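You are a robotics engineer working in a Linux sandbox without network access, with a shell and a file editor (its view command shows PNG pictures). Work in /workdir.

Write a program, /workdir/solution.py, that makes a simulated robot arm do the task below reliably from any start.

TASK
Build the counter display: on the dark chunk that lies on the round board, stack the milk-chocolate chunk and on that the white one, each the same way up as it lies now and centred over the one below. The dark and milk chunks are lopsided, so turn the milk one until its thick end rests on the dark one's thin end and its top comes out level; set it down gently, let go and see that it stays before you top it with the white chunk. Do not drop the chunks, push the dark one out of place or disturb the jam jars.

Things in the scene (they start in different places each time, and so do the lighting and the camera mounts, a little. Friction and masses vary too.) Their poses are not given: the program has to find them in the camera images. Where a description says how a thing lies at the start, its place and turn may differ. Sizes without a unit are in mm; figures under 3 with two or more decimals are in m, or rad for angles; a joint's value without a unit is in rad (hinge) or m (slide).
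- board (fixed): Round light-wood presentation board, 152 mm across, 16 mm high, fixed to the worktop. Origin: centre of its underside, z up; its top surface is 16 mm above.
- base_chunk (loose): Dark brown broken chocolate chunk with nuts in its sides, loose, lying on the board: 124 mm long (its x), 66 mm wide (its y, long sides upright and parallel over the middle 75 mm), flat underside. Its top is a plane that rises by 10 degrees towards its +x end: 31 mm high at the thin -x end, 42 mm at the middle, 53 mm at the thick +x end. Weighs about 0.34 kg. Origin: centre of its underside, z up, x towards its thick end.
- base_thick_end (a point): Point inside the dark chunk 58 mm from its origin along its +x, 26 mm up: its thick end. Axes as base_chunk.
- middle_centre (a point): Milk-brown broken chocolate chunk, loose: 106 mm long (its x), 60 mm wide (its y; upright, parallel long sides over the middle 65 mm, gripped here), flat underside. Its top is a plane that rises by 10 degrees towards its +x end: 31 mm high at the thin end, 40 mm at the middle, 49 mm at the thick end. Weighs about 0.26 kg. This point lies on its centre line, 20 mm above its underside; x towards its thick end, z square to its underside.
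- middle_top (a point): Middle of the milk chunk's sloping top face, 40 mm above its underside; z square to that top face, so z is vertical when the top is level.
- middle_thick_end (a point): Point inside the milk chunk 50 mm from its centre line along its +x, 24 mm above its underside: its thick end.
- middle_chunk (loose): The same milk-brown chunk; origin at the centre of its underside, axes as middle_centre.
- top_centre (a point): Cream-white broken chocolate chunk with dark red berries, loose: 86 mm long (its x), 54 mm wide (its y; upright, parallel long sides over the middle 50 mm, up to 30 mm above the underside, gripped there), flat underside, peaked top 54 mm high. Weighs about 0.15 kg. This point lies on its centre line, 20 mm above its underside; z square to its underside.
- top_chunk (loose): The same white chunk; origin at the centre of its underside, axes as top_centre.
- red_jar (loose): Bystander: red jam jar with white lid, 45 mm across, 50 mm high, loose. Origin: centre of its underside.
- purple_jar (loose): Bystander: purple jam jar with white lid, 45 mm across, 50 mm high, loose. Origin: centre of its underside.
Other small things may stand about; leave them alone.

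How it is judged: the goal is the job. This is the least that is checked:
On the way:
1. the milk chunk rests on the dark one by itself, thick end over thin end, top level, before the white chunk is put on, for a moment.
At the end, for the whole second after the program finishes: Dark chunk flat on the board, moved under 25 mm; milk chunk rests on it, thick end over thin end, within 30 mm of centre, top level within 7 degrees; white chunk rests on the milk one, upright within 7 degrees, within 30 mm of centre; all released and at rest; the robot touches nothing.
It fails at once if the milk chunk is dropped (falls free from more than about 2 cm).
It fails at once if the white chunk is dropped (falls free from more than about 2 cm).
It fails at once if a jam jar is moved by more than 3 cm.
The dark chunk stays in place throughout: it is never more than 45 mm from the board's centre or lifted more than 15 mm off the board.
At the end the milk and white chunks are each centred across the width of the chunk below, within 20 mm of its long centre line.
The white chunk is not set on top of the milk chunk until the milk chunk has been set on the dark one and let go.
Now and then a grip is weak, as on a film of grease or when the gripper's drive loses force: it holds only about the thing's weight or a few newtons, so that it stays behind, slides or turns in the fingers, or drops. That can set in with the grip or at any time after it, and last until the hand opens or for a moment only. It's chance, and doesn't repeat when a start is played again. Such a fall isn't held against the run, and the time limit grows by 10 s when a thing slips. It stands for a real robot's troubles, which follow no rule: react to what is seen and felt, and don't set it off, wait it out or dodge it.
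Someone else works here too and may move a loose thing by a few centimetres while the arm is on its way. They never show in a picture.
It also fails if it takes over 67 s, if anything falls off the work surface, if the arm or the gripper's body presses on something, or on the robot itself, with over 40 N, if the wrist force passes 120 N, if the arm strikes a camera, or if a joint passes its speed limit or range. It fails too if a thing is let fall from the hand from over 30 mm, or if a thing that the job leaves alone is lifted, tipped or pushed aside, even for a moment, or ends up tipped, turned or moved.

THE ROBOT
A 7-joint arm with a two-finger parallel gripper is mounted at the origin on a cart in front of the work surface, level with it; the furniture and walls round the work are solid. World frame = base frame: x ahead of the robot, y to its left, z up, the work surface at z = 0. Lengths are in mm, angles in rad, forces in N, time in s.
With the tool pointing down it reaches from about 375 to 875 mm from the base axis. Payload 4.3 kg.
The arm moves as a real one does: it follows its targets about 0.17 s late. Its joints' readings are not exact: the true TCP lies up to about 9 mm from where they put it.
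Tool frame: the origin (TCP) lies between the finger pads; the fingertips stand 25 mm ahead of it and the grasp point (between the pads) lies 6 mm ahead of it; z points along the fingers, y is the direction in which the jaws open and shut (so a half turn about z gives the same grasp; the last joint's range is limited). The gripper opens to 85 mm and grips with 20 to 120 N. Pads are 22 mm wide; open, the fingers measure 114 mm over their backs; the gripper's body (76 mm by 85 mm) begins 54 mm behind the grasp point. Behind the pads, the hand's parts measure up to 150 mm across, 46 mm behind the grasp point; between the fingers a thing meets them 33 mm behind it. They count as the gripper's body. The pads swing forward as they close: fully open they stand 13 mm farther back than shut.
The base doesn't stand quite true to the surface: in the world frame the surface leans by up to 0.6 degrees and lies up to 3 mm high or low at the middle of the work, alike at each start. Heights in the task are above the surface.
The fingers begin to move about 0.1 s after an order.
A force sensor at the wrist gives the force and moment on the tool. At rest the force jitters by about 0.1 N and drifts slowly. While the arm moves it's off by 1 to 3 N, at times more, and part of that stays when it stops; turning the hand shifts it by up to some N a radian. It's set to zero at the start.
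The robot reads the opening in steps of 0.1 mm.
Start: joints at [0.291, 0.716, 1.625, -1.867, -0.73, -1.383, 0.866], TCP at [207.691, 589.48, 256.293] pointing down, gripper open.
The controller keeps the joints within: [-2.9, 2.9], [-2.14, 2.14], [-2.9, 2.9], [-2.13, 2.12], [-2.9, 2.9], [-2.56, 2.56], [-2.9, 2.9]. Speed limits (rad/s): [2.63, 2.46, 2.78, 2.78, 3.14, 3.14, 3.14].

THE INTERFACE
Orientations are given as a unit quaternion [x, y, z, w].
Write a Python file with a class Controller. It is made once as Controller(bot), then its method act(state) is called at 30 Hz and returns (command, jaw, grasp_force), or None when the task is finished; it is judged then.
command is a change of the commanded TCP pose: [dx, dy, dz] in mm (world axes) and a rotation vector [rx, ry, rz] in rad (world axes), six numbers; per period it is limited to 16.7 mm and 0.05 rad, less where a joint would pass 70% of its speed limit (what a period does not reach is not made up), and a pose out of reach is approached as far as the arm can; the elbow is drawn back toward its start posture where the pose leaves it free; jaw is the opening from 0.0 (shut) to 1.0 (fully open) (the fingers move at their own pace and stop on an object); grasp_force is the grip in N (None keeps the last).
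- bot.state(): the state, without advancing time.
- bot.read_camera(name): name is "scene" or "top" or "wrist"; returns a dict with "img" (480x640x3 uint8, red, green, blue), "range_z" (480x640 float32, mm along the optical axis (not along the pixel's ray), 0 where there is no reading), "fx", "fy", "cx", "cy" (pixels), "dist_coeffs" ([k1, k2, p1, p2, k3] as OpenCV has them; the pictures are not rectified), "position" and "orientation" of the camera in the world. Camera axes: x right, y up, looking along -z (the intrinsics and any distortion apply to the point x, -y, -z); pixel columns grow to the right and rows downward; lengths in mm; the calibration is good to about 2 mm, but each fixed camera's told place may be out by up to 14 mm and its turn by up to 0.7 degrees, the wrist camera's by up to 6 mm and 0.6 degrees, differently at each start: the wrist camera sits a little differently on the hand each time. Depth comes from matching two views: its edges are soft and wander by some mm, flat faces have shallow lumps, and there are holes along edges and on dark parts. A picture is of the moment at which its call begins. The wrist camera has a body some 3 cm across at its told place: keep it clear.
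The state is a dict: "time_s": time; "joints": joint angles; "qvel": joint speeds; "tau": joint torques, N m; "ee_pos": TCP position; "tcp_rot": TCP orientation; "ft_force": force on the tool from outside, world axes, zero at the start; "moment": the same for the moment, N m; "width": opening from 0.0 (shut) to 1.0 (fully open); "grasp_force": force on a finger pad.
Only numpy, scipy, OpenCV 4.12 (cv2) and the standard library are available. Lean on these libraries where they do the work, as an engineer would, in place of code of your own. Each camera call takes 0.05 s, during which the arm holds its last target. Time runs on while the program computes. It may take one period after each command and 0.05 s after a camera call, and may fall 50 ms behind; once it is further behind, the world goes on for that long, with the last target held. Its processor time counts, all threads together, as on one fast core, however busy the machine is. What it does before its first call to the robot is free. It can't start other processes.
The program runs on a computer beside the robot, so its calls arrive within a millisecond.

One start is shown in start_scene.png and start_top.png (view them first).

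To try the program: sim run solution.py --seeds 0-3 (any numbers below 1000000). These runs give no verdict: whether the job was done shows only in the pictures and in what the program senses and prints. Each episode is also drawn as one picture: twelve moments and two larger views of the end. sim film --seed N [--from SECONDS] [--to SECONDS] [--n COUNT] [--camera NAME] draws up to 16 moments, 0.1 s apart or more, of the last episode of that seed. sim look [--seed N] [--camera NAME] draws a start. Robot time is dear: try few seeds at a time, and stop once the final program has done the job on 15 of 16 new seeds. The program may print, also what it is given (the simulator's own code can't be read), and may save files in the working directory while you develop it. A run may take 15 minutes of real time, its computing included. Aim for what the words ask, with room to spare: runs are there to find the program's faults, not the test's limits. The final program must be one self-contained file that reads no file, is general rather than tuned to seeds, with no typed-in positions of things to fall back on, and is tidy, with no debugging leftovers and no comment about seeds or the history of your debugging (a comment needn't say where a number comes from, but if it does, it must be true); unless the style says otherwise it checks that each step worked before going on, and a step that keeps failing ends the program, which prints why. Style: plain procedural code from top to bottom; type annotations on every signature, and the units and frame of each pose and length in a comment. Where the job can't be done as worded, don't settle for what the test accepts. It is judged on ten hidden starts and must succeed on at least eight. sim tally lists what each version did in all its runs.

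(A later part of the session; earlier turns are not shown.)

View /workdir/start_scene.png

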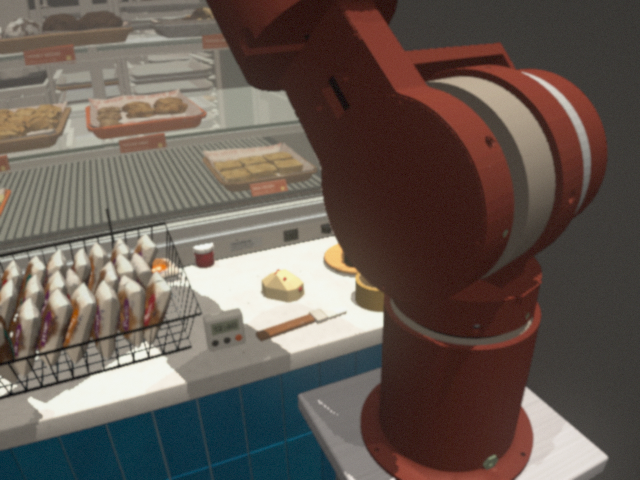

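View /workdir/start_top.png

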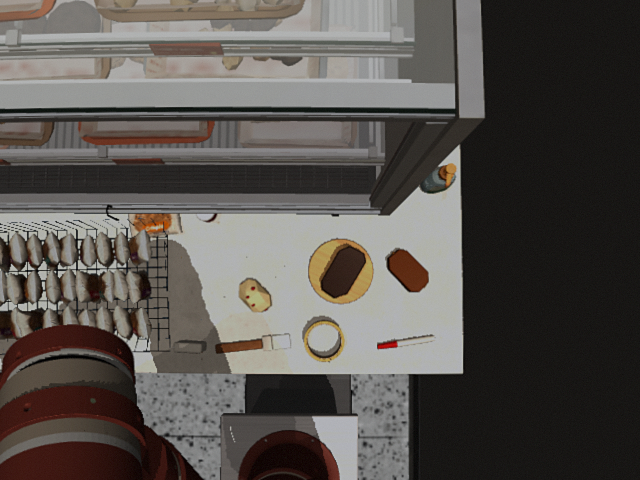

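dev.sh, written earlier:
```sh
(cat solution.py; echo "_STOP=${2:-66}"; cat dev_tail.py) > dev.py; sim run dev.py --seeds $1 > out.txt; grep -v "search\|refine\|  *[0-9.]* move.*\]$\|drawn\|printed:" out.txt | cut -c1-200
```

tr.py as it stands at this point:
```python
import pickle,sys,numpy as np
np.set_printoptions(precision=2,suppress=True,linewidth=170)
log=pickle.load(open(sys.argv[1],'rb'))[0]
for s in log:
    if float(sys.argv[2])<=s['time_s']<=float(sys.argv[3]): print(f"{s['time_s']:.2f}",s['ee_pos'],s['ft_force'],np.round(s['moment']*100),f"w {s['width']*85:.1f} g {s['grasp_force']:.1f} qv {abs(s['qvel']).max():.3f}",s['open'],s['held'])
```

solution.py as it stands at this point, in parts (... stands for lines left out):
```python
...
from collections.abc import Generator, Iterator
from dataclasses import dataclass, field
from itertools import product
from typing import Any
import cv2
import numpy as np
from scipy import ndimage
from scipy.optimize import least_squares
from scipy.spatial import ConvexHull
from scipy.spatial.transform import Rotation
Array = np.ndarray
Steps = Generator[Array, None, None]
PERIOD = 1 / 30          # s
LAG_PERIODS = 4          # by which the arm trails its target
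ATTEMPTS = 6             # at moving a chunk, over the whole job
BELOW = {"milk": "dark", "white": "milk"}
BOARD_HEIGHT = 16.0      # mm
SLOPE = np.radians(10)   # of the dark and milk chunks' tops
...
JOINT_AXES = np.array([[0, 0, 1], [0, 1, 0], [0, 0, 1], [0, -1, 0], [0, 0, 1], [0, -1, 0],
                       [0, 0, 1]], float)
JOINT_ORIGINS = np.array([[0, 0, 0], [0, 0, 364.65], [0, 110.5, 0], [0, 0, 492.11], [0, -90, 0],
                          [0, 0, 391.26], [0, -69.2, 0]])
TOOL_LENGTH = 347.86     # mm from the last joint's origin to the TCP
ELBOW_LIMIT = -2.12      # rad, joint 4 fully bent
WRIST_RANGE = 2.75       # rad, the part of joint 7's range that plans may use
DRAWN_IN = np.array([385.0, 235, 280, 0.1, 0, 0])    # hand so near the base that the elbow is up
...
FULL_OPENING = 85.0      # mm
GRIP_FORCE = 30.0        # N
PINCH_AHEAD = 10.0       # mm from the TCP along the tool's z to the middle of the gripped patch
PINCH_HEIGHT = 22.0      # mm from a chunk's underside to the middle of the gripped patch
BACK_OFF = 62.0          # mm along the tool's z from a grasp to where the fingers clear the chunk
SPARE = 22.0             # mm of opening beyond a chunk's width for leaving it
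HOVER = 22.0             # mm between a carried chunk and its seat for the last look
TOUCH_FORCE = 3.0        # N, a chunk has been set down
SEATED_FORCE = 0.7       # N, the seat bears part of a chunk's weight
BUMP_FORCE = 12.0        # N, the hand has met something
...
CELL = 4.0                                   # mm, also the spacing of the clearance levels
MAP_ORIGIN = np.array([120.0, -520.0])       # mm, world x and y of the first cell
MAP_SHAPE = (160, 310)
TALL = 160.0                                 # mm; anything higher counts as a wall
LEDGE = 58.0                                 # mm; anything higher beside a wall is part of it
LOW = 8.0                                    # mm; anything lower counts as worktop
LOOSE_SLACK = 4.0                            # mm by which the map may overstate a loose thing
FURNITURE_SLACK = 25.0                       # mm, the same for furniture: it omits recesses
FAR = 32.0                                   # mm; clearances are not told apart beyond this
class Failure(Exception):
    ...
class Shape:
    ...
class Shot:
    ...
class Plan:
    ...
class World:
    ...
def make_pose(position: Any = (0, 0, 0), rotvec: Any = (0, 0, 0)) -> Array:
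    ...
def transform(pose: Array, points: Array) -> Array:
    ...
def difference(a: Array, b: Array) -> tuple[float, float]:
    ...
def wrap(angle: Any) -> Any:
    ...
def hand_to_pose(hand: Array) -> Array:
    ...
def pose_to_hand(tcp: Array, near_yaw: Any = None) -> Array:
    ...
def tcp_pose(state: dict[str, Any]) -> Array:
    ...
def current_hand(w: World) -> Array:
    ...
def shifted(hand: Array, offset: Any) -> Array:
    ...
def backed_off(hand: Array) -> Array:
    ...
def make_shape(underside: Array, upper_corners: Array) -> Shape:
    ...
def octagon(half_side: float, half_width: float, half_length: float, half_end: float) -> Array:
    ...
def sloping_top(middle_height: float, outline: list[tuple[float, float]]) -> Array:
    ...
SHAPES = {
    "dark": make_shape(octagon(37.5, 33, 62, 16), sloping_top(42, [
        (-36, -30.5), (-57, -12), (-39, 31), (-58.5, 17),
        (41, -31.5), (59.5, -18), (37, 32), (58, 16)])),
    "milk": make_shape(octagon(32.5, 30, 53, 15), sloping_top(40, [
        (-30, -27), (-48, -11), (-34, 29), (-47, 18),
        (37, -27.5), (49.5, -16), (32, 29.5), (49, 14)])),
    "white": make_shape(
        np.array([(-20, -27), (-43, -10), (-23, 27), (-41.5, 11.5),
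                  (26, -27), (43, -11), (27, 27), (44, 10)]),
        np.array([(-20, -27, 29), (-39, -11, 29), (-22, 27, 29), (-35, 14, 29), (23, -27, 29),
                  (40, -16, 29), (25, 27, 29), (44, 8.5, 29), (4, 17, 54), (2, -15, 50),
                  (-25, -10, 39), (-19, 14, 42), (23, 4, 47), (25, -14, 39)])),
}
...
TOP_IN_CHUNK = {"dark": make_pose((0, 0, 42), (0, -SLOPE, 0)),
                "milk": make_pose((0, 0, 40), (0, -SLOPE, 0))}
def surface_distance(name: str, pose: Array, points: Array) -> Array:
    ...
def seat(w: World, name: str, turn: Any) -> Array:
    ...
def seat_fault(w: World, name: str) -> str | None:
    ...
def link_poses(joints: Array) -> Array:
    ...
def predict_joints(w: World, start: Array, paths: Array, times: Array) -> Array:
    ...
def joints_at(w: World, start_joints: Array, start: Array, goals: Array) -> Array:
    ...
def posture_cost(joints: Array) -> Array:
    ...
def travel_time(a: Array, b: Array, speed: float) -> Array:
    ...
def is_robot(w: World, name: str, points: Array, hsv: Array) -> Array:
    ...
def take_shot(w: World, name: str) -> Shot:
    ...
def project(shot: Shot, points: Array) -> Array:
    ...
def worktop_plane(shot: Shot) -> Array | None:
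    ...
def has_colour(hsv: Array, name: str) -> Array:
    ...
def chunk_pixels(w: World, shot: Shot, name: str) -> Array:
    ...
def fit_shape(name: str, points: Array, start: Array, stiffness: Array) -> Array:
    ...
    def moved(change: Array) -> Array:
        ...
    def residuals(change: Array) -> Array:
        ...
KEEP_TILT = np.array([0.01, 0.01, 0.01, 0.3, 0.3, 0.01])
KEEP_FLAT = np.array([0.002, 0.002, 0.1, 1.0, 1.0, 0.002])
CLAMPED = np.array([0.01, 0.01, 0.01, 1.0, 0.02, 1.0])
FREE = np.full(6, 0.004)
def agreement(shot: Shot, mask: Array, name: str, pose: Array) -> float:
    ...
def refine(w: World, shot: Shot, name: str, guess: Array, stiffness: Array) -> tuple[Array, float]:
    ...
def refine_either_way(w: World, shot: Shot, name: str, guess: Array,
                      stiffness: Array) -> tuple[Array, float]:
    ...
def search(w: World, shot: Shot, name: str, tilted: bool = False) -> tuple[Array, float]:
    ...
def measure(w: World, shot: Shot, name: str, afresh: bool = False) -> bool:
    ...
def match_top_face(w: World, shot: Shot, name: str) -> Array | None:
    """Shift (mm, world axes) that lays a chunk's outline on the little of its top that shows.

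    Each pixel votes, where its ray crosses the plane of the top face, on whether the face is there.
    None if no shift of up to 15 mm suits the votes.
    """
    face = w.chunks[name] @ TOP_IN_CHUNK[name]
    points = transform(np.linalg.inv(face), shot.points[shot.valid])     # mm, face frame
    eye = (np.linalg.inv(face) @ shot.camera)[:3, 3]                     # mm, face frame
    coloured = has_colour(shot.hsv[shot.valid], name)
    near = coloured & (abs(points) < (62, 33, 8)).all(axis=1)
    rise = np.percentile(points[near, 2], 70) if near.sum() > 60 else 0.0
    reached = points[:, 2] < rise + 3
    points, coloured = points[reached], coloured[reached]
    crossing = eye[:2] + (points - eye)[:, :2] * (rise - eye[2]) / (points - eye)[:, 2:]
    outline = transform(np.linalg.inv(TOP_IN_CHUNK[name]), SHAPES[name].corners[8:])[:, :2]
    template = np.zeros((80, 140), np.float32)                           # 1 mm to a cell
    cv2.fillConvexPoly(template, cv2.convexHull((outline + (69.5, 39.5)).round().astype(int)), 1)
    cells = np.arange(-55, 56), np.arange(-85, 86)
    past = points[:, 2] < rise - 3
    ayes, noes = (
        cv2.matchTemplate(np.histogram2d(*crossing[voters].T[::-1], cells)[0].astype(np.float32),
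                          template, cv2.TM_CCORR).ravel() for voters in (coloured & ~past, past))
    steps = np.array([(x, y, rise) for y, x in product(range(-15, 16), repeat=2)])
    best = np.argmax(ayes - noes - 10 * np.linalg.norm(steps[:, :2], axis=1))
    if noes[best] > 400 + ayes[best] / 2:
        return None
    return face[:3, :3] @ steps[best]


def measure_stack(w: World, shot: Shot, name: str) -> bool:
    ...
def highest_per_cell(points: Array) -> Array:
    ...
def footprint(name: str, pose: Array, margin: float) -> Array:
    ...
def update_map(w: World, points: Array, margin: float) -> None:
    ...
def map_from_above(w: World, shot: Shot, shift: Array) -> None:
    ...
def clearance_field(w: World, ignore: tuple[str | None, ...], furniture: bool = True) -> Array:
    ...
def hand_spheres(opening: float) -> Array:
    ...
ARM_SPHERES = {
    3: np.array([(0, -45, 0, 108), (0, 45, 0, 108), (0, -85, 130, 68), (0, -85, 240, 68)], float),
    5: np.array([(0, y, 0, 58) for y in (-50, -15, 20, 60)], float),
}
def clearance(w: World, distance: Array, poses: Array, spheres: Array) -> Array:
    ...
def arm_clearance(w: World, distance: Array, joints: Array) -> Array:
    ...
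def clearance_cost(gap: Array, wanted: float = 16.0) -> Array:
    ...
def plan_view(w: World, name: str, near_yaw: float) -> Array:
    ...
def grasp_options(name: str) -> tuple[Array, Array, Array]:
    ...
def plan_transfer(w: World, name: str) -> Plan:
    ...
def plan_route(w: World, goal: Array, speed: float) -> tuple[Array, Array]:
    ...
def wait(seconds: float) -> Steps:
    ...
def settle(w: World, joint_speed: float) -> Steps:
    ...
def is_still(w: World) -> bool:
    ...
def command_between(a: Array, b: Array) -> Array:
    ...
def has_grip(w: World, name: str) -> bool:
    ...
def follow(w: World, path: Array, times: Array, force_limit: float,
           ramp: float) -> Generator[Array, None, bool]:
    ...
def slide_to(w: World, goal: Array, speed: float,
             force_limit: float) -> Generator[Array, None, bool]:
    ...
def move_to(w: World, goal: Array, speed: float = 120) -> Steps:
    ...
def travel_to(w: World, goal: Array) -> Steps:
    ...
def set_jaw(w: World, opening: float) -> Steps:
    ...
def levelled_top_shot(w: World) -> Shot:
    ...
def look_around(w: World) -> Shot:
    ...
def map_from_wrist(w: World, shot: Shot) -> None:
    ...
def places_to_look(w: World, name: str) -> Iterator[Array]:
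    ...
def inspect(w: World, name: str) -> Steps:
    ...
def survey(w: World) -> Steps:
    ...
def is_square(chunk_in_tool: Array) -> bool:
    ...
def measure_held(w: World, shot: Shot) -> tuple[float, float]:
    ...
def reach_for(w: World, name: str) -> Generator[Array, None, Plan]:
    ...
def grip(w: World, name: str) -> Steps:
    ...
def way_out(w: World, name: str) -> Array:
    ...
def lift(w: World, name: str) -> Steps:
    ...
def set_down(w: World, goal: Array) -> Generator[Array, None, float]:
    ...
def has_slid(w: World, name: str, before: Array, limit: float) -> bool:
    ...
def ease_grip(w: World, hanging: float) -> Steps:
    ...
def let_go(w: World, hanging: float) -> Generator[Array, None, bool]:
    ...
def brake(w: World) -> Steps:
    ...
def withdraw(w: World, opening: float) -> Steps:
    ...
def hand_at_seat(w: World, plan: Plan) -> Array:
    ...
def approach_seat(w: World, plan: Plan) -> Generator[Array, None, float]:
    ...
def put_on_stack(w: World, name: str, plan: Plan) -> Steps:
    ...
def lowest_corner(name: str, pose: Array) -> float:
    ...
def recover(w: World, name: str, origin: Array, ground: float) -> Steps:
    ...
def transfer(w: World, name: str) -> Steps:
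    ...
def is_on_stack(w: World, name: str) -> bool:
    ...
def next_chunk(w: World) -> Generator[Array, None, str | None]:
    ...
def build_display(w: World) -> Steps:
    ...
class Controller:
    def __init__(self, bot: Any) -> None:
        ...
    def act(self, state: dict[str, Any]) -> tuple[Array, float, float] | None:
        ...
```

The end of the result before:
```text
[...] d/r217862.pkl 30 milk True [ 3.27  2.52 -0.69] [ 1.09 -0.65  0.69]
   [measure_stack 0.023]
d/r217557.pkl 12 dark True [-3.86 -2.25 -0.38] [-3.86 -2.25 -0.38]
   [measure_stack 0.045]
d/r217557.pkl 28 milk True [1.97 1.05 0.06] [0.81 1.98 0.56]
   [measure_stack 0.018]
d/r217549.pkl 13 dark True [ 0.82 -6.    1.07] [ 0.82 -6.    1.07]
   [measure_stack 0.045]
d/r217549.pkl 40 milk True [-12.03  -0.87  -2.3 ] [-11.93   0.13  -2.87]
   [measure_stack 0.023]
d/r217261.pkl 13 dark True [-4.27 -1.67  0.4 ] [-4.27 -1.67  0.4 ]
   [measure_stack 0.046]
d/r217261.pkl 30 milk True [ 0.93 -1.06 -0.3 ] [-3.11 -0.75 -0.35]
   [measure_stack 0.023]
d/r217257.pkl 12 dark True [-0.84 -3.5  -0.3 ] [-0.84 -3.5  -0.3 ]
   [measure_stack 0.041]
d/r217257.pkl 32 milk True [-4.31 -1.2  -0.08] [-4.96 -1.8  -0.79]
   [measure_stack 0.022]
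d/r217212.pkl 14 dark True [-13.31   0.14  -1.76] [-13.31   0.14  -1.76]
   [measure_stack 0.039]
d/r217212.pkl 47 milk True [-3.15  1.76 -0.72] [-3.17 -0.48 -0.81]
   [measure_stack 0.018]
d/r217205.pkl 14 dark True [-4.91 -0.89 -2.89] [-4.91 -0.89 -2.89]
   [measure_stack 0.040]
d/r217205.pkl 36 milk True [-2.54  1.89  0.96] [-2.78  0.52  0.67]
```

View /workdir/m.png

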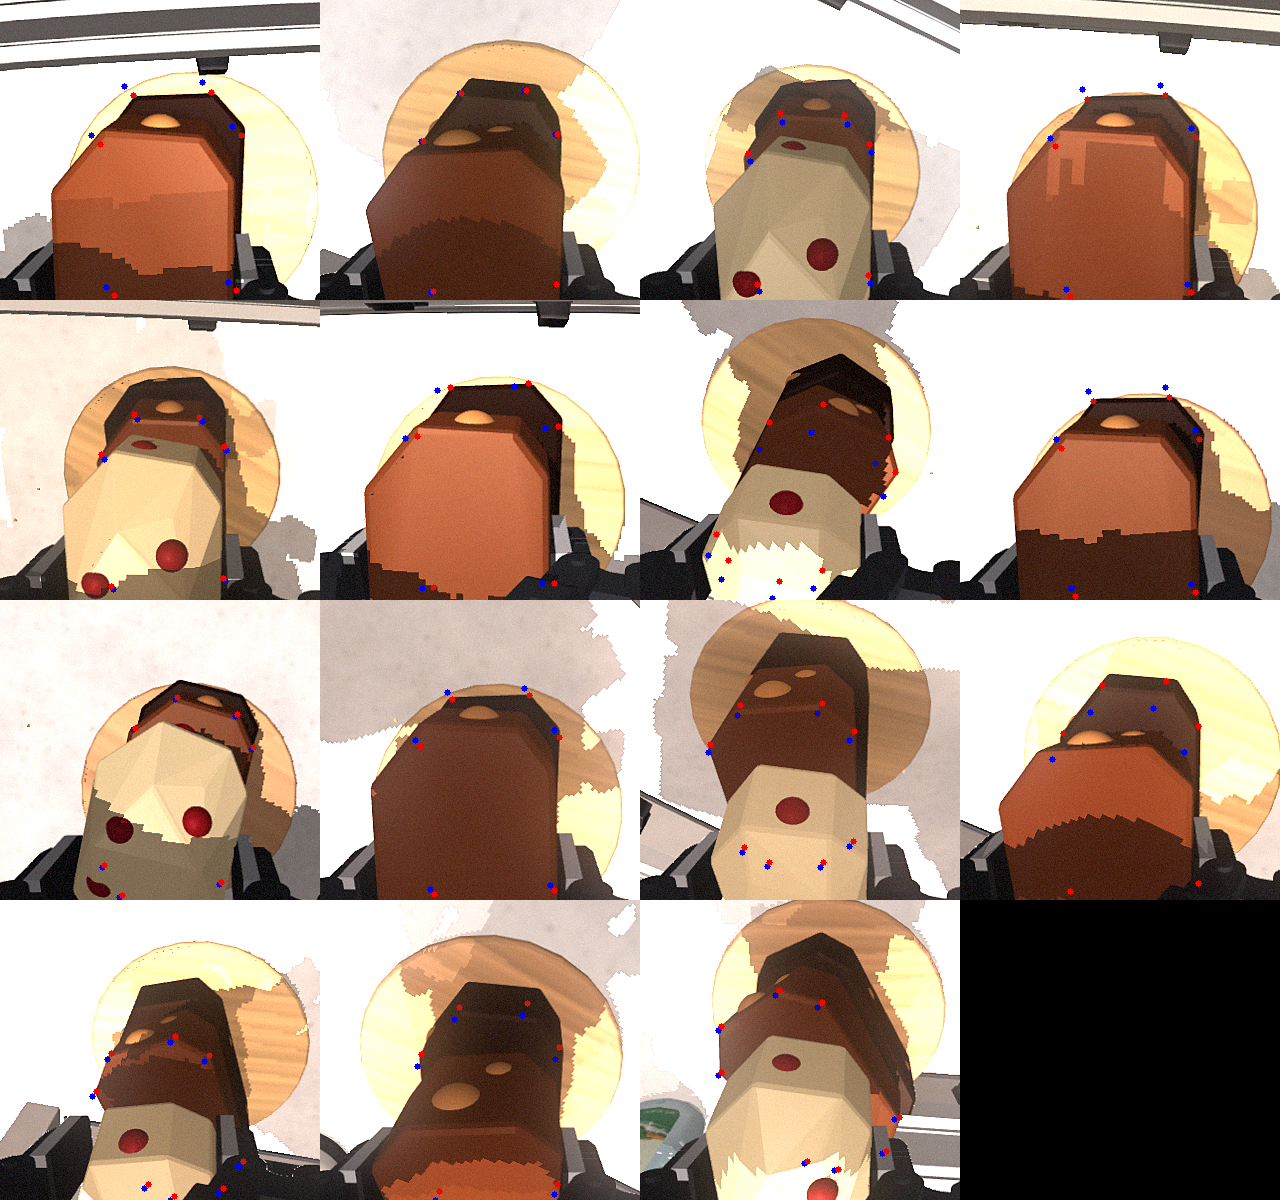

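```bash
cd /workdir && sed -i 's/np.arange(-55, 56), np.arange(-85, 86)/np.arange(-60, 61), np.arange(-90, 91)/; s/product(range(-15, 16), repeat=2)/product(range(-20, 21), repeat=2)/; s/no shift of up to 15 mm/no shift of up to 20 mm/' solution.py && sh dev.sh 21,101,103-105 | grep -v "PLAN milk"; sim tally | tail -2
```

```text
seed 21: ran (48.68 s, 2.23 s of it while the program computed)
  peaks (forces smoothed over 0.04 s; joint_speed as a share of its limit): {'wrist_N': 20.89, 'joint_speed': 0.56}
     11.1   held [ 6.7  1.2 31.3] yaw 180.0 tilt 9.7 [1.29 0.  ] w 59.3 F [ 0.17 -0.24 -2.42] 33
     14.3   held [ 6.7 -0.2 31.3] yaw -180.0 tilt 9.8 [0.26 0.  ] w 59.3 F [-0.52 -0.78 -2.66] 33
     14.3   stack dark True [-3.9  -7.6   0.25] 0.012
     18.6   eased 1.1 down 0.0 support 2.84
     22.4   stack dark True [-0.02  0.02  0.15] 0.012
     22.7   seat milk [ 0.   0.2 -1.2] yaw -179.3 tilt 0.5
     22.7 PLAN white [608.79 125.11  32.39   3.18   0.01  -0.18] [463.76  45.31 128.77   2.32  -0.13  -0.11] open 84 gap -0.4 13.4 g [25.8  0.  31.8] yaw 0.0 tilt 10.3 turn 0.0
     25.0 PLAN white [604.06 117.04  32.52   3.43   0.05  -0.17] [464.53  45.73 128.76   1.82  -0.17  -0.04] open 85 gap -22.9 4.4 g [25.6 -0.9 31.8] yaw -28.6 tilt 10.3 turn 0.0
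    the white chunk lies 15 mm from where it was seen
     27.8 PLAN white [596.35 116.29  30.38   3.19   0.01  -0.18] [469.99  39.88 128.71   1.82  -0.17  -0.04] open 85 gap 3.1 10.2 g [-17.6   0.9  31.8] yaw 151.4 tilt 10.3 turn 3.14
     31.7   held [-10.9   4.1  34.3] yaw 151.3 tilt 9.8 [3.31 0.02] w 57.5 F [-0.34 -0.06 -1.05] 30
     35.1   held [-11.    4.1  34.3] yaw 150.8 tilt 9.8 [0.15 0.  ] w 57.5 F [-0.21 -0.22 -1.64] 30
     35.1   stack dark True [ 0.72 -0.79 -0.32] 0.012
     35.1   stack milk True [-2.43 11.41  0.24] 0.02
     42.5   eased 3.2 down -0.2 support 0.77
     47.0   stack dark True [-0.06  0.07  0.53] 0.011
     47.0   stack milk True [ 0.73  0.68 -0.21] 0.025
     47.3   seat milk [-1.   0.2 -1.3] yaw -179.3 tilt 0.5
     47.3   seat milk [-1.   0.2 -1.3] yaw -179.3 tilt 0.5
     47.3   seat white [-0.2 -0.2 -0.3] yaw -179.0 tilt 0.6
    the display stands
     47.3 END d/r218257.pkl shift -1.2
seed 101: ran (38.85 s, 1.85 s of it while the program computed)
  peaks (forces smoothed over 0.04 s; joint_speed as a share of its limit): {'wrist_N': 27.45, 'joint_speed': 0.56}
     10.5   held [ 3.2  0.9 31.7] yaw 180.0 tilt 0.1 [1.37 0.  ] w 59.3 F [-0.72 -1.26 -2.18] 33
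     13.2   held [ 3.1  0.2 31.7] yaw 180.0 tilt 0.1 [0.19 0.  ] w 59.3 F [ 1.42 -0.44 -2.45] 33
     13.2   stack dark True [-3.28 -3.86  0.33] 0.014
     17.9   eased 1.7 down -0.8 support 0.79
     20.8   stack dark True [-1.08 -0.95  0.14] 0.012
     21.2   seat milk [ 0.9 -3.2 -0.7] yaw 179.0 tilt 0.7
     21.2 PLAN white [462.83 122.74  27.67   0.45  -0.     0.  ] [525.95 -95.   127.39   3.08  -0.     0.01] open 84 gap 32.0 32.0 g [ 0.  0. 32.] yaw 0.0 tilt 0.0 turn 0.0
     22.7 PLAN white [464.19 115.67  32.71   0.51   0.    -0.  ] [525.95 -95.   127.39   3.08  -0.     0.01] open 84 gap 32.0 32.0 g [ 0.  0. 32.] yaw 0.0 tilt 0.0 turn 0.0
     26.9   held [ 1.1  1.1 32.1] yaw 0.0 tilt 0.0 [1.1 0. ] w 53.1 F [ 0.49  0.05 -0.86] 32
     29.5   held [ 1.2  0.  32.1] yaw 0.0 tilt 0.0 [0.07 0.  ] w 53.1 F [-0.84 -2.54 -1.64] 32
     29.5   stack dark True [2.05 1.91 0.39] 0.008
     29.5   stack milk True [-0.88  2.06 -0.59] 0.02
     34.0   eased 1.8 down -0.05 support 0.53
     37.1   stack dark True [-0.96  0.04 -0.33] 0.008
     37.1   stack milk True [ 1.   -0.06  0.28] 0.018
     37.5   seat milk [-0.1 -5.2 -0.6] yaw 179.0 tilt 0.7
     37.5   seat milk [-0.1 -5.2 -0.6] yaw 179.0 tilt 0.7
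     37.5   seat white [ 0.1  0.8 -0.1] yaw -1.0 tilt 0.6
    the display stands
     37.5 END d/r218241.pkl shift -2.0
seed 103: ran (59.66 s, 1.97 s of it while the program computed)
  peaks (forces smoothed over 0.04 s; joint_speed as a share of its limit): {'wrist_N': 34.87, 'joint_speed': 0.56}; upsets: ['middle_chunk was moved 18 mm at 3.2 s']
     11.1   held [-1.6  5.2 30.1] yaw 0.0 tilt 0.1 [5.23 0.  ] w 59.3 F [-1.13 -0.39 -1.81] 33
     13.7   held [-1.4 -0.1 30.1] yaw 0.0 tilt 0.1 [0.25 0.  ] w 59.3 F [-1.1   0.67 -1.9 ] 33
     13.7   stack dark True [-0.24  0.99 -1.09] 0.012
     17.7   eased 1.5 down -0.95 support 0.97
    the milk chunk is sliding; catching it
     20.8   held [ 5.3  0.1 30.4] yaw 0.0 tilt 0.0 [4.32 0.  ] w 59.3 F [-0.98  0.71 -1.44] 33
     20.8   stack dark True [ 0.    0.   -0.01] 0.012
     24.8   eased 1.6 down -0.15 support 1.42
    the milk chunk is sliding; catching it
     27.1   held [13.8  0.1 31. ] yaw 0.0 tilt 0.1 [4.41 0.  ] w 59.3 F [-0.9   1.21 -1.72] 33
     27.1   stack dark True [0.92 0.42 0.02] 0.012
     32.8   eased 2.3 down -0.3 support 4.32
     35.4   stack dark True [ 0.37 -0.93  0.25] 0.008
     35.8   seat milk [-0.1  0.1  0.2] yaw 178.7 tilt 0.1
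     35.8 PLAN white [ 377.22 -230.53   25.2    -1.48    0.      0.  ] [ 501.52 -154.16  124.31   -2.74    0.      0.  ] open 72 gap 11.2 11.2 g [ 0.  0. 32.] yaw 180.0 tilt 0.0 turn 3.14
     37.4 PLAN white [ 380.66 -228.16   26.9    -1.1     0.      0.  ] [ 501.52 -154.16  124.31    0.4     0.      0.  ] open 72 gap 12.9 12.9 g [ 0.  0. 32.] yaw 0.0 tilt 0.0 turn 3.14
     41.3   held [-0.1 -0.8 51. ] yaw 0.0 tilt 0.5 [19.64  0.01] w 52.4 F [-0.87  0.13  2.42] 4
    the white chunk slid 20 mm and tipped 0.01 rad
     43.2   seat milk [-0.1  0.1  0.2] yaw 178.7 tilt 0.1
     43.2 PLAN white [ 380.15 -228.19   27.17   -1.12    0.      0.  ] [ 501.52 -154.16  124.31    0.4     0.      0.  ] open 72 gap 13.0 13.0 g [ 0.  0. 32.] yaw 0.0 tilt 0.0 turn 3.14
     46.4   held [ 1.5 -0.9 32.3] yaw 0.0 tilt 0.2 [0.98 0.  ] w 53.2 F [-1.29 -0.07 -1.3 ] 32
     48.7   held [ 1.5 -0.1 32.3] yaw 0.0 tilt 0.1 [0.09 0.  ] w 53.2 F [-0.32 -0.31 -1.62] 32
     48.7   stack dark True [-1.61 -1.83  1.05] 0.012
     48.7   stack milk True [ 3.29  2.49 -0.33] 0.025
     54.7   eased 2.6 down -2.15 support 3.37
     58.0   stack dark True [ 0.04  0.02 -0.23] 0.01
     58.0   stack milk True [-0.92 -0.39  0.2 ] 0.02
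     58.3   seat milk [ 1.9  1.1 -0.9] yaw 178.7 tilt 0.1
     58.3   seat milk [ 1.9  1.1 -0.9] yaw 178.7 tilt 0.1
     58.3   seat white [-1.6  0.7 -0.3] yaw 179.4 tilt 0.7
    the display stands
     58.3 END d/r218289.pkl shift -4.2
seed 104: ran (46.65 s, 1.85 s of it while the program computed)
  peaks (forces smoothed over 0.04 s; joint_speed as a share of its limit): {'wrist_N': 15.55, 'joint_speed': 0.56}
     10.7   held [ 6.3 -0.9 29.8] yaw 180.0 tilt 9.6 [1.04 0.  ] w 59.3 F [ 0.38  0.58 -1.82] 33
     13.2   held [ 6.4 -0.  29.8] yaw 180.0 tilt 9.5 [0.18 0.  ] w 59.3 F [-0.69 -0.46 -1.87] 33
     13.2   stack dark True [ 0.05 -2.19  0.76] 0.012
     19.3   eased 3.1 down -1.8 support 4.59
     22.0   stack dark True [-0.37 -0.93 -0.04] 0.008
     22.4   seat milk [ 2.7 -2.  -0.7] yaw 179.3 tilt 0.9
     22.4 PLAN white [573.13 181.97  27.87   3.16   0.    -0.18] [470.78 -26.04 127.79   2.74  -0.07  -0.16] open 72 gap 16.4 18.0 g [-1.8  0.  31.8] yaw 180.0 tilt 10.3 turn 3.14
     24.8 PLAN white [572.85 177.07  31.07   3.07  -0.01  -0.18] [481.43 -30.58 127.72  -0.4    0.07   0.17] open 84 gap 12.9 12.9 g [-9.8  0.  31.8] yaw 180.0 tilt 10.3 turn 0.0
     31.6   held [-6.2  0.4 32.1] yaw 180.0 tilt 9.9 [1.49 0.01] w 53.1 F [-0.33  0.63 -0.91] 32
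     35.5   held [-6.2  0.1 32.1] yaw 180.0 tilt 10.3 [0.13 0.01] w 53.1 F [-0.67 -0.33 -1.43] 32
     35.5   stack dark True [-0.05  0.02  0.33] 0.012
     35.5   stack milk True [ 1.31  0.53 -0.65] 0.022
     41.0   eased 1.5 down 0.0 support 1.99
     45.0   stack dark True [-1.    0.41  0.33] 0.012
     45.0   stack milk True [ 1.31  0.53 -0.35] 0.025
     45.3   seat milk [ 3.7 -2.  -1.6] yaw 179.3 tilt 0.9
     45.3   seat milk [ 3.7 -2.  -1.6] yaw 179.3 tilt 0.9
     45.3   seat white [0.7 1.3 0.4] yaw 0.6 tilt 0.5
    the display stands
     45.3 END d/r218247.pkl shift 0.5
seed 105: ran (38.27 s, 1.77 s of it while the program computed)
  peaks (forces smoothed over 0.04 s; joint_speed as a share of its limit): {'wrist_N': 38.66, 'joint_speed': 0.56}; upsets: ['middle_chunk was moved 29 mm at 3.6 s']
     10.3   held [-1.2  7.5 31. ] yaw -0.0 tilt 0.0 [7.51 0.  ] w 59.3 F [ 1.16 -1.92 -2.09] 33
     13.0   held [-1.2 -0.  30.9] yaw -0.0 tilt 0.1 [0.08 0.  ] w 59.3 F [-1.95 -1.79 -2.97] 33
     13.0   stack dark True [-3.48  3.55 -0.57] 0.011
     16.4   eased 1.0 down 0.0 support 2.36
     19.0   stack dark True [-0.06 -0.01  0.34] 0.008
     19.4   seat milk [-0.3 -0.9 -0. ] yaw -179.3 tilt 0.4
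     19.4 PLAN white [ 482.84 -264.28   27.67   -2.86    0.     -0.  ] [461.73 -78.01 126.12   0.15  -0.     0.  ] open 84 gap 32.0 32.0 g [ 0.  0. 32.] yaw 180.0 tilt 0.0 turn 0.0
     21.3 PLAN white [ 484.17 -267.24   26.86   -3.03    0.      0.  ] [461.73 -78.01 126.12   0.15  -0.     0.  ] open 84 gap 32.0 32.0 g [ 0.  0. 32.] yaw 180.0 tilt 0.0 turn 0.0
     24.9   held [ 0.3 -1.3 31.4] yaw 180.0 tilt 0.1 [1.36 0.  ] w 53.1 F [-1.6  -1.91 -0.82] 32
     28.4   held [ 0.3 -0.1 31.4] yaw 180.0 tilt 0.0 [0.11 0.  ] w 53.1 F [ 1.57 -0.81 -1.87] 32
     28.4   stack dark True [-1.11 -0.16  0.59] 0.012
     28.4   stack milk True [9.88 1.53 0.05] 0.024
     33.7   eased 1.6 down 0.0 support 0.62
     36.6   stack dark True [ 0.09 -1.    0.28] 0.012
     36.6   stack milk True [-0.  -0.  -0.2] 0.02
     36.9   seat milk [ 0.7  0.1 -1.1] yaw -179.3 tilt 0.4
     36.9   seat milk [ 0.7  0.1 -1.1] yaw -179.3 tilt 0.4
     36.9   seat white [ 0.1  0.4 -0. ] yaw 0.6 tilt 0.6
    the display stands
     36.9 END d/r218310.pkl shift -6.1
5 run
version 19, dev.py: 5 runs, on seeds 21,101,103-105; peak wrist force 39 N, highest fall 0 mm, largest shift of a thing to be left alone 1 mm
The program as it stands hasn't run.
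```

```bash
cd /workdir && sed -i "s/,s\['open'\],s\['held'\])/,round(s['open'],3))/" tr.py; python3 tr.py d/r218289.pkl 16.6 19.3 | cut -c1-120; python3 tr.py d/r218289.pkl 23.9 25.7| cut -c1-120;  awk '/^seed 103:/,/^seed 104:/' out.txt | awk '$1>17 && $1<26' | grep refine
```

```text
16.61 [ 500.3  -154.     82.48] [-3.95  2.03 10.98] [75. 28. 18.] w 59.3 g 34.3 qv 0.001 59.016
16.64 [ 500.3  -154.     82.48] [-3.99  2.01 10.95] [76. 28. 17.] w 59.3 g 34.3 qv 0.001 59.096
16.68 [ 500.3  -154.     82.48] [-4.04  2.01 11.03] [75. 29. 17.] w 59.3 g 34.3 qv 0.000 59.176
16.71 [ 500.3  -154.     82.48] [-4.01  1.98 10.98] [76. 28. 17.] w 59.3 g 34.3 qv 0.001 59.256
16.74 [ 500.29 -154.01   82.48] [-4.01  1.99 11.01] [75. 28. 17.] w 59.3 g 34.3 qv 0.001 59.336
16.77 [ 500.3  -154.     82.48] [-4.05  2.03 10.98] [75. 28. 17.] w 59.3 g 34.3 qv 0.001 59.416
16.81 [ 500.3  -154.01   82.47] [-3.25  1.64  8.06] [57. 19. 13.] w 59.4 g 29.5 qv 0.001 59.496
16.84 [ 500.3  -154.     82.47] [-2.29  1.62  5.28] [43. 12.  9.] w 59.4 g 24.4 qv 0.001 59.576
16.88 [ 500.3  -154.     82.47] [-1.73  1.34  2.93] [28.  7.  5.] w 59.5 g 19.3 qv 0.001 59.614
16.91 [ 500.3  -154.01   82.46] [-1.39  0.92  1.3 ] [14.  7.  3.] w 59.5 g 14.3 qv 0.001 59.643
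16.94 [ 500.3  -154.01   82.46] [-1.35  0.82  0.18] [ 6. 11.  2.] w 59.7 g 9.3 qv 0.001 59.668
16.98 [ 500.29 -154.01   82.46] [-1.16  0.92 -0.55] [ 2. 14.  2.] w 59.7 g 6.9 qv 0.001 59.688
17.01 [ 500.29 -154.01   82.46] [-1.34  0.8  -1.13] [-1. 18.  1.] w 59.7 g 5.3 qv 0.001 59.703
17.04 [ 500.31 -154.01   82.46] [-1.72  1.05 -1.25] [ 1. 25.  4.] w 59.7 g 4.2 qv 0.007 59.716
17.07 [ 500.41 -154.07   82.47] [-1.44  1.11 -1.41] [ 0. 22.  3.] w 59.7 g 3.3 qv 0.010 59.716
17.11 [ 500.47 -154.18   82.49] [-1.32  1.08 -1.6 ] [-0. 21.  2.] w 59.7 g 2.7 qv 0.008 59.716
17.14 [ 500.47 -154.3    82.5 ] [-1.37  0.98 -1.98] [-3. 21.  2.] w 59.7 g 2.2 qv 0.007 59.716
17.18 [ 500.42 -154.42   82.52] [-1.22  0.72 -1.97] [-4. 22.  2.] w 59.7 g 2.2 qv 0.006 59.716
17.21 [ 500.37 -154.52   82.53] [-1.18  0.94 -2.02] [-4. 22.  1.] w 59.7 g 2.2 qv 0.005 59.716
17.24 [ 500.33 -154.6    82.53] [-1.27  0.94 -2.03] [-4. 22.  2.] w 59.7 g 2.2 qv 0.004 59.716
17.27 [ 500.31 -154.64   82.54] [-1.2   0.9  -2.06] [-5. 22.  2.] w 59.7 g 2.2 qv 0.001 59.716
17.31 [ 500.3  -154.65   82.54] [-1.27  0.91 -2.14] [-4. 22.  2.] w 59.7 g 2.2 qv 0.012 59.716
17.34 [ 500.3  -154.65   82.54] [-1.26  0.93 -2.13] [-4. 22.  2.] w 59.7 g 2.2 qv 0.007 59.716
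17.38 [ 500.3  -154.66   82.54] [-1.19  0.98 -2.04] [-4. 22.  1.] w 59.7 g 2.2 qv 0.001 59.716
17.41 [ 500.3  -154.66   82.54] [-1.22  0.93 -2.15] [-4. 22.  2.] w 59.7 g 2.2 qv 0.001 59.716
17.44 [ 500.3  -154.66   82.54] [-1.29  0.93 -2.11] [-4. 21.  2.] w 59.7 g 2.2 qv 0.001 59.716
17.48 [ 500.3  -154.66   82.54] [-1.23  1.01 -2.13] [-4. 22.  2.] w 59.7 g 2.2 qv 0.001 59.716
17.51 [ 500.31 -154.66   82.54] [-1.38  1.08 -2.11] [-3. 24.  2.] w 59.7 g 2.2 qv 0.006 59.716
17.54 [ 500.42 -154.71   82.55] [-1.29  1.02 -1.97] [-4. 22.  2.] w 59.7 g 2.2 qv 0.014 59.716
17.57 [ 500.55 -154.78   82.57] [-1.22  1.   -1.98] [-4. 22.  2.] w 59.7 g 2.2 qv 0.011 59.716
17.61 [ 500.65 -154.83   82.58] [-1.18  0.75 -2.03] [-4. 22.  1.] w 59.7 g 2.2 qv 0.006 59.716
17.64 [ 500.65 -154.83   82.58] [-1.16  0.95 -2.11] [-4. 21.  1.] w 59.7 g 2.2 qv 0.004 59.716
17.68 [ 500.52 -154.79   82.53] [-1.22  0.98 -2.09] [-3. 22.  2.] w 59.7 g 2.2 qv 0.008 59.716
17.71 [ 500.35 -154.74   82.46] [-1.21  0.95 -2.02] [-4. 21.  1.] w 59.7 g 2.2 qv 0.008 59.716
17.74 [ 500.19 -154.7    82.41] [-1.3   0.89 -1.2 ] [-4. 19.  1.] w 59.7 g 0.7 qv 0.006 59.716
17.82 [ 500.06 -154.66   82.36] [-1.31  0.57  1.32] [ 0. 16.  1.] w 59.7 g 2.1 qv 0.001 59.716
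17.91 [ 500.06 -154.66   82.36] [-1.38  0.63  1.28] [ 1. 16.  1.] w 59.7 g 2.1 qv 0.001 59.731
17.99 [ 500.06 -154.66   82.36] [-1.25  0.54  0.83] [-1. 16.  0.] w 59.8 g 1.7 qv 0.001 59.746
18.07 [ 500.21 -154.73   82.38] [-1.97  1.04  0.58] [ 6. 33.  5.] w 59.8 g 1.3 qv 0.005 59.761
18.16 [ 500.25 -154.76   82.38] [-1.85  0.9  -0.21] [ 1. 30.  4.] w 59.8 g 0.8 qv 0.001 59.761
18.24 [ 500.25 -154.75   82.38] [-1.59  0.88 -0.35] [-0. 28.  3.] w 59.8 g 0.7 qv 0.001 59.776
18.32 [ 500.25 -154.76   82.38] [-1.48  0.63 -0.62] [-4. 24.  2.] w 59.8 g 0.6 qv 0.001 59.791
18.41 [ 500.25 -154.76   82.38] [-1.33  0.68 -0.55] [-5. 22.  1.] w 59.8 g 0.5 qv 0.001 59.806
18.49 [ 500.25 -154.76   82.39] [-1.39  0.68 -0.56] [-5. 22.  1.] w 59.8 g 0.5 qv 0.001 59.821
18.57 [ 500.25 -154.76   82.38] [-1.34  0.66 -0.46] [-4. 21.  2.] w 59.8 g 0.5 qv 0.001 59.836
18.66 [ 500.25 -154.76   82.39] [-1.21  0.68 -0.51] [-4. 20.  1.] w 59.8 g 0.3 qv 0.001 59.851
18.74 [ 500.25 -154.76   82.38] [-1.23  0.72 -0.34] [-4. 17.  2.] w 59.8 g 0.2 qv 0.001 59.866
18.82 [ 500.25 -154.76   82.38] [-1.3   0.72 -0.23] [-5. 18.  1.] w 59.9 g 0.2 qv 0.001 59.881
18.91 [ 500.26 -154.75   82.39] [-1.14  0.77 -0.32] [-4. 17.  1.] w 59.9 g 0.2 qv 0.001 59.896
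18.99 [ 500.26 -154.76   82.39] [-1.27  0.86 -0.2 ] [-4. 18.  0.] w 59.9 g 0.2 qv 0.001 59.911
19.07 [ 500.26 -154.76   82.39] [-1.12  0.84 -0.16] [-3. 15.  1.] w 59.9 g 0.1 qv 0.001 59.926
19.16 [ 500.26 -154.76   82.39] [-1.17  0.96 -0.14] [-1. 16.  1.] w 59.9 g 0.0 qv 0.001 59.941
19.24 [ 500.26 -154.76   82.39] [-1.12  1.   -0.06] [-2. 15.  2.] w 59.9 g 0.0 qv 0.001 59.956
23.93 [ 508.13 -151.33   83.96] [-5.54  1.34 14.67] [32. 44. 10.] w 59.5 g 15.3 qv 0.010 59.651
23.96 [ 508.27 -151.34   83.95] [-4.04  1.13  7.7 ] [21. 42.  5.] w 59.7 g 10.7 qv 0.013 59.677
23.99 [ 508.41 -151.33   83.95] [-3.25  0.6   3.95] [ 6. 39.  3.] w 59.7 g 8.2 qv 0.009 59.698
24.02 [ 508.5  -151.29   83.95] [-2.63  0.31  2.52] [-5. 35.  2.] w 59.7 g 6.7 qv 0.004 59.717
24.06 [ 508.56 -151.24   83.95] [-2.48 -0.03  2.06] [-11.  31.   1.] w 59.7 g 5.6 qv 0.004 59.732
24.09 [ 508.58 -151.21   83.94] [-2.54  0.27  2.06] [-9. 33.  1.] w 59.7 g 4.8 qv 0.008 59.745
24.12 [ 508.6  -151.22   83.94] [-2.4   1.11  1.55] [ 8. 32.  3.] w 59.8 g 4.0 qv 0.012 59.756
24.16 [ 508.62 -151.25   83.94] [-2.16  1.21  0.98] [ 7. 30.  4.] w 59.8 g 3.4 qv 0.020 59.756
24.19 [ 508.64 -151.27   83.94] [-2.13  1.24  0.25] [ 4. 29.  2.] w 59.8 g 3.0 qv 0.009 59.756
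24.23 [ 508.66 -151.28   83.94] [-2.06  1.12  0.05] [ 2. 30.  3.] w 59.8 g 2.6 qv 0.006 59.756
24.26 [ 508.67 -151.28   83.94] [-2.25  1.01  0.22] [ 0. 32.  4.] w 59.8 g 2.6 qv 0.007 59.756
24.29 [ 508.67 -151.29   83.94] [-2.29  1.07  0.31] [ 1. 32.  4.] w 59.8 g 2.6 qv 0.006 59.756
24.32 [ 508.68 -151.3    83.94] [-2.24  1.15  0.43] [ 4. 29.  4.] w 59.8 g 2.6 qv 0.005 59.756
24.36 [ 508.68 -151.3    83.94] [-2.16  1.12  0.55] [ 6. 28.  4.] w 59.8 g 2.6 qv 0.004 59.756
24.39 [ 508.69 -151.31   83.94] [-2.03  1.34  0.43] [ 7. 28.  4.] w 59.8 g 2.6 qv 0.004 59.756
24.43 [ 508.69 -151.33   83.94] [-1.99  1.27  0.44] [ 6. 27.  4.] w 59.8 g 2.6 qv 0.004 59.756
24.46 [ 508.7  -151.34   83.94] [-2.12  1.17  0.37] [ 6. 28.  3.] w 59.8 g 2.6 qv 0.003 59.756
24.49 [ 508.7  -151.35   83.94] [-2.12  1.3   0.51] [ 7. 27.  3.] w 59.8 g 2.6 qv 0.003 59.756
24.52 [ 508.7  -151.36   83.94] [-2.    1.25  0.55] [ 7. 28.  3.] w 59.8 g 2.6 qv 0.004 59.756
24.56 [ 508.71 -151.37   83.94] [-2.09  1.19  0.43] [ 7. 28.  4.] w 59.8 g 2.7 qv 0.002 59.756
24.59 [ 508.71 -151.37   83.94] [-1.64  1.19  0.88] [ 7. 20.  4.] w 59.8 g 2.7 qv 0.004 59.756
24.62 [ 508.62 -151.36   83.91] [-1.35  0.59  2.83] [-4.  8.  1.] w 59.8 g 2.9 qv 0.005 59.763
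24.66 [ 508.5  -151.35   83.89] [-1.4   0.75  2.31] [-4. 10.  1.] w 59.8 g 2.8 qv 0.007 59.763
24.69 [ 508.36 -151.33   83.9 ] [-1.4   0.96 -1.17] [-5. 19.  2.] w 59.8 g 2.4 qv 0.008 59.763
24.73 [ 508.24 -151.3    83.92] [-1.39  1.06 -1.94] [-4. 21.  2.] w 59.8 g 2.2 qv 0.006 59.763
24.76 [ 508.14 -151.26   83.96] [-1.46  1.26 -2.02] [-3. 21.  2.] w 59.8 g 2.1 qv 0.005 59.763
24.79 [ 508.09 -151.23   84.01] [-1.53  1.04 -2.24] [-4. 21.  1.] w 59.8 g 2.0 qv 0.006 59.763
24.82 [ 508.09 -151.21   84.08] [-1.61  1.3  -1.07] [-1. 21.  2.] w 59.8 g 0.6 qv 0.005 59.763
24.91 [ 508.18 -151.23   84.25] [-1.76  1.3  -1.25] [-1. 25.  2.] w 59.8 g 0.7 qv 0.005 59.763
24.99 [ 508.49 -151.37   84.34] [-1.68  1.09 -1.39] [-2. 24.  2.] w 59.8 g 0.8 qv 0.006 59.763
25.07 [ 508.54 -151.4    84.35] [-1.53  1.1  -1.55] [-1. 24.  2.] w 59.8 g 0.8 qv 0.001 59.763
25.16 [ 508.53 -151.41   84.35] [-1.49  0.99 -1.43] [-0. 24.  2.] w 59.8 g 0.8 qv 0.001 59.778
25.24 [ 508.54 -151.41   84.35] [-1.53  0.92 -1.32] [-2. 22.  2.] w 59.8 g 0.7 qv 0.001 59.793
25.32 [ 508.54 -151.42   84.35] [-1.39  0.91 -1.12] [-1. 20.  2.] w 59.8 g 0.6 qv 0.001 59.808
25.41 [ 508.55 -151.42   84.35] [-1.36  1.   -0.83] [-3. 18.  2.] w 59.8 g 0.4 qv 0.001 59.823
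25.49 [ 508.55 -151.43   84.36] [-1.22  0.82 -0.74] [-4. 18.  2.] w 59.8 g 0.3 qv 0.002 59.838
25.57 [ 508.55 -151.43   84.35] [-1.26  1.01 -0.53] [-4. 18.  2.] w 59.8 g 0.3 qv 0.001 59.853
25.66 [ 508.55 -151.44   84.36] [-1.37  0.81 -0.44] [-4. 18.  2.] w 59.8 g 0.2 qv 0.001 59.868
     17.7   refine milk [ 506.5 -152.1   53. ] yaw -156.2 tilt 10.0 0.72 moved [1.17 0.01]
     17.8   refine milk [ 506.1 -152.1   53. ] yaw -156.3 tilt 10.1 0.74 moved [0.35 0.  ]
     17.9   refine milk [ 506.3 -152.3   53. ] yaw -157.1 tilt 10.1 0.74 moved [0.25 0.01]
     18.0   refine milk [ 506.  -152.1   53. ] yaw -157.1 tilt 10.2 0.75 moved [0.3 0. ]
     18.1   refine milk [ 506.3 -151.9   53. ] yaw -156.7 tilt 10.2 0.73 moved [0.32 0.01]
     18.2   refine milk [ 506.5 -152.5   53. ] yaw -157.0 tilt 10.2 0.74 moved [0.62 0.01]
     18.2   refine milk [ 506.5 -152.6   53. ] yaw -157.4 tilt 10.2 0.74 moved [0.14 0.01]
     18.3   refine milk [ 506.5 -152.9   53. ] yaw -158.0 tilt 10.2 0.74 moved [0.21 0.01]
     18.4   refine milk [ 506.4 -152.4   53. ] yaw -157.3 tilt 10.2 0.74 moved [0.48 0.01]
     18.5   refine milk [ 506.5 -152.4   53. ] yaw -157.0 tilt 10.2 0.74 moved [0.11 0.01]
     18.6   refine milk [ 506.3 -152.6   52.9] yaw -157.1 tilt 10.1 0.75 moved [0.3 0. ]
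     18.7   refine milk [ 506.5 -152.2   53. ] yaw -157.2 tilt 10.1 0.74 moved [0.43 0.  ]
     18.7   refine milk [ 506.2 -152.1   52.9] yaw -156.7 tilt 10.1 0.75 moved [0.26 0.01]
     18.8   refine milk [ 506.4 -152.4   52.9] yaw -157.1 tilt 10.1 0.75 moved [0.34 0.01]
     18.9   refine milk [ 506.4 -152.5   52.9] yaw -157.4 tilt 10.1 0.75 moved [0.11 0.  ]
     19.0   refine milk [ 506.3 -152.5   52.9] yaw -157.3 tilt 10.1 0.75 moved [0.05 0.  ]
     19.1   refine milk [ 506.5 -152.9   52.9] yaw -158.2 tilt 10.1 0.74 moved [0.43 0.01]
     19.2   refine milk [ 506.6 -152.9   52.9] yaw -158.0 tilt 10.1 0.75 moved [0.11 0.  ]
     19.2   refine milk [ 506.6 -153.2   52.9] yaw -158.0 tilt 10.1 0.75 moved [0.25 0.  ]
     19.3   refine milk [ 506.4 -152.8   52.9] yaw -157.1 tilt 10.1 0.75 moved [0.46 0.01]
     19.4   refine milk [ 506.5 -152.6   52.9] yaw -157.0 tilt 10.1 0.75 moved [0.12 0.  ]
     19.5   refine milk [ 506.5 -152.9   52.9] yaw -157.2 tilt 10.1 0.74 moved [0.29 0.  ]
     19.6   refine milk [ 506.  -152.    52.9] yaw -156.8 tilt 10.1 0.75 moved [1.   0.01]
     19.7   refine milk [ 506.  -152.6   52.8] yaw -157.5 tilt 10.1 0.75 moved [0.58 0.01]
     19.7   refine milk [ 505.4 -152.9   52.7] yaw -157.0 tilt 10.1 0.76 moved [0.67 0.01]
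     19.8   refine milk [ 504.1 -153.4   52.5] yaw -157.1 tilt 10.1 0.77 moved [1.47 0.  ]
     20.8   refine milk [ 501.9 -156.6   74.9] yaw -156.0 tilt 10.4 0.83 moved [4.3 0. ]
     24.8   refine milk [ 508.2 -151.    53.2] yaw -155.7 tilt 10.1 0.83 moved [0.3 0. ]
     24.9   refine milk [ 508.4 -151.2   53.2] yaw -156.4 tilt 10.1 0.84 moved [0.23 0.01]
     25.0   refine milk [ 508.5 -151.6   53.2] yaw -156.2 tilt 10.1 0.83 moved [0.44 0.  ]
     25.1   refine milk [ 508.4 -151.4   53.2] yaw -155.8 tilt 10.1 0.84 moved [0.21 0.01]
     25.2   refine milk [ 508.7 -151.4   53.2] yaw -156.2 tilt 10.1 0.84 moved [0.31 0.01]
     25.2   refine milk [ 508.7 -151.2   53.2] yaw -156.7 tilt 10.1 0.83 moved [0.25 0.01]
     25.3   refine milk [ 508.9 -152.2   53.2] yaw -157.3 tilt 10.1 0.84 moved [0.97 0.01]
     25.4   refine milk [ 508.7 -152.    53.2] yaw -156.9 tilt 10.1 0.84 moved [0.24 0.01]
     25.5   refine milk [ 508.7 -151.6   53.2] yaw -156.7 tilt 10.1 0.83 moved [0.39 0.  ]
     25.6   refine milk [ 508.7 -151.4   53.2] yaw -156.7 tilt 10.1 0.84 moved [0.17 0.  ]
     25.7   refine milk [ 508.6 -151.9   53.2] yaw -157.7 tilt 10.1 0.84 moved [0.48 0.02]
     25.7   refine milk [ 508.5 -151.5   53.2] yaw -156.6 tilt 10.1 0.83 moved [0.45 0.02]
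     25.8   refine milk [ 508.8 -152.2   53.2] yaw -157.8 tilt 10.1 0.85 moved [0.81 0.02]
     25.9   refine milk [ 508.6 -152.3   53.2] yaw -157.5 tilt 10.1 0.85 moved [0.22 0.  ]
```

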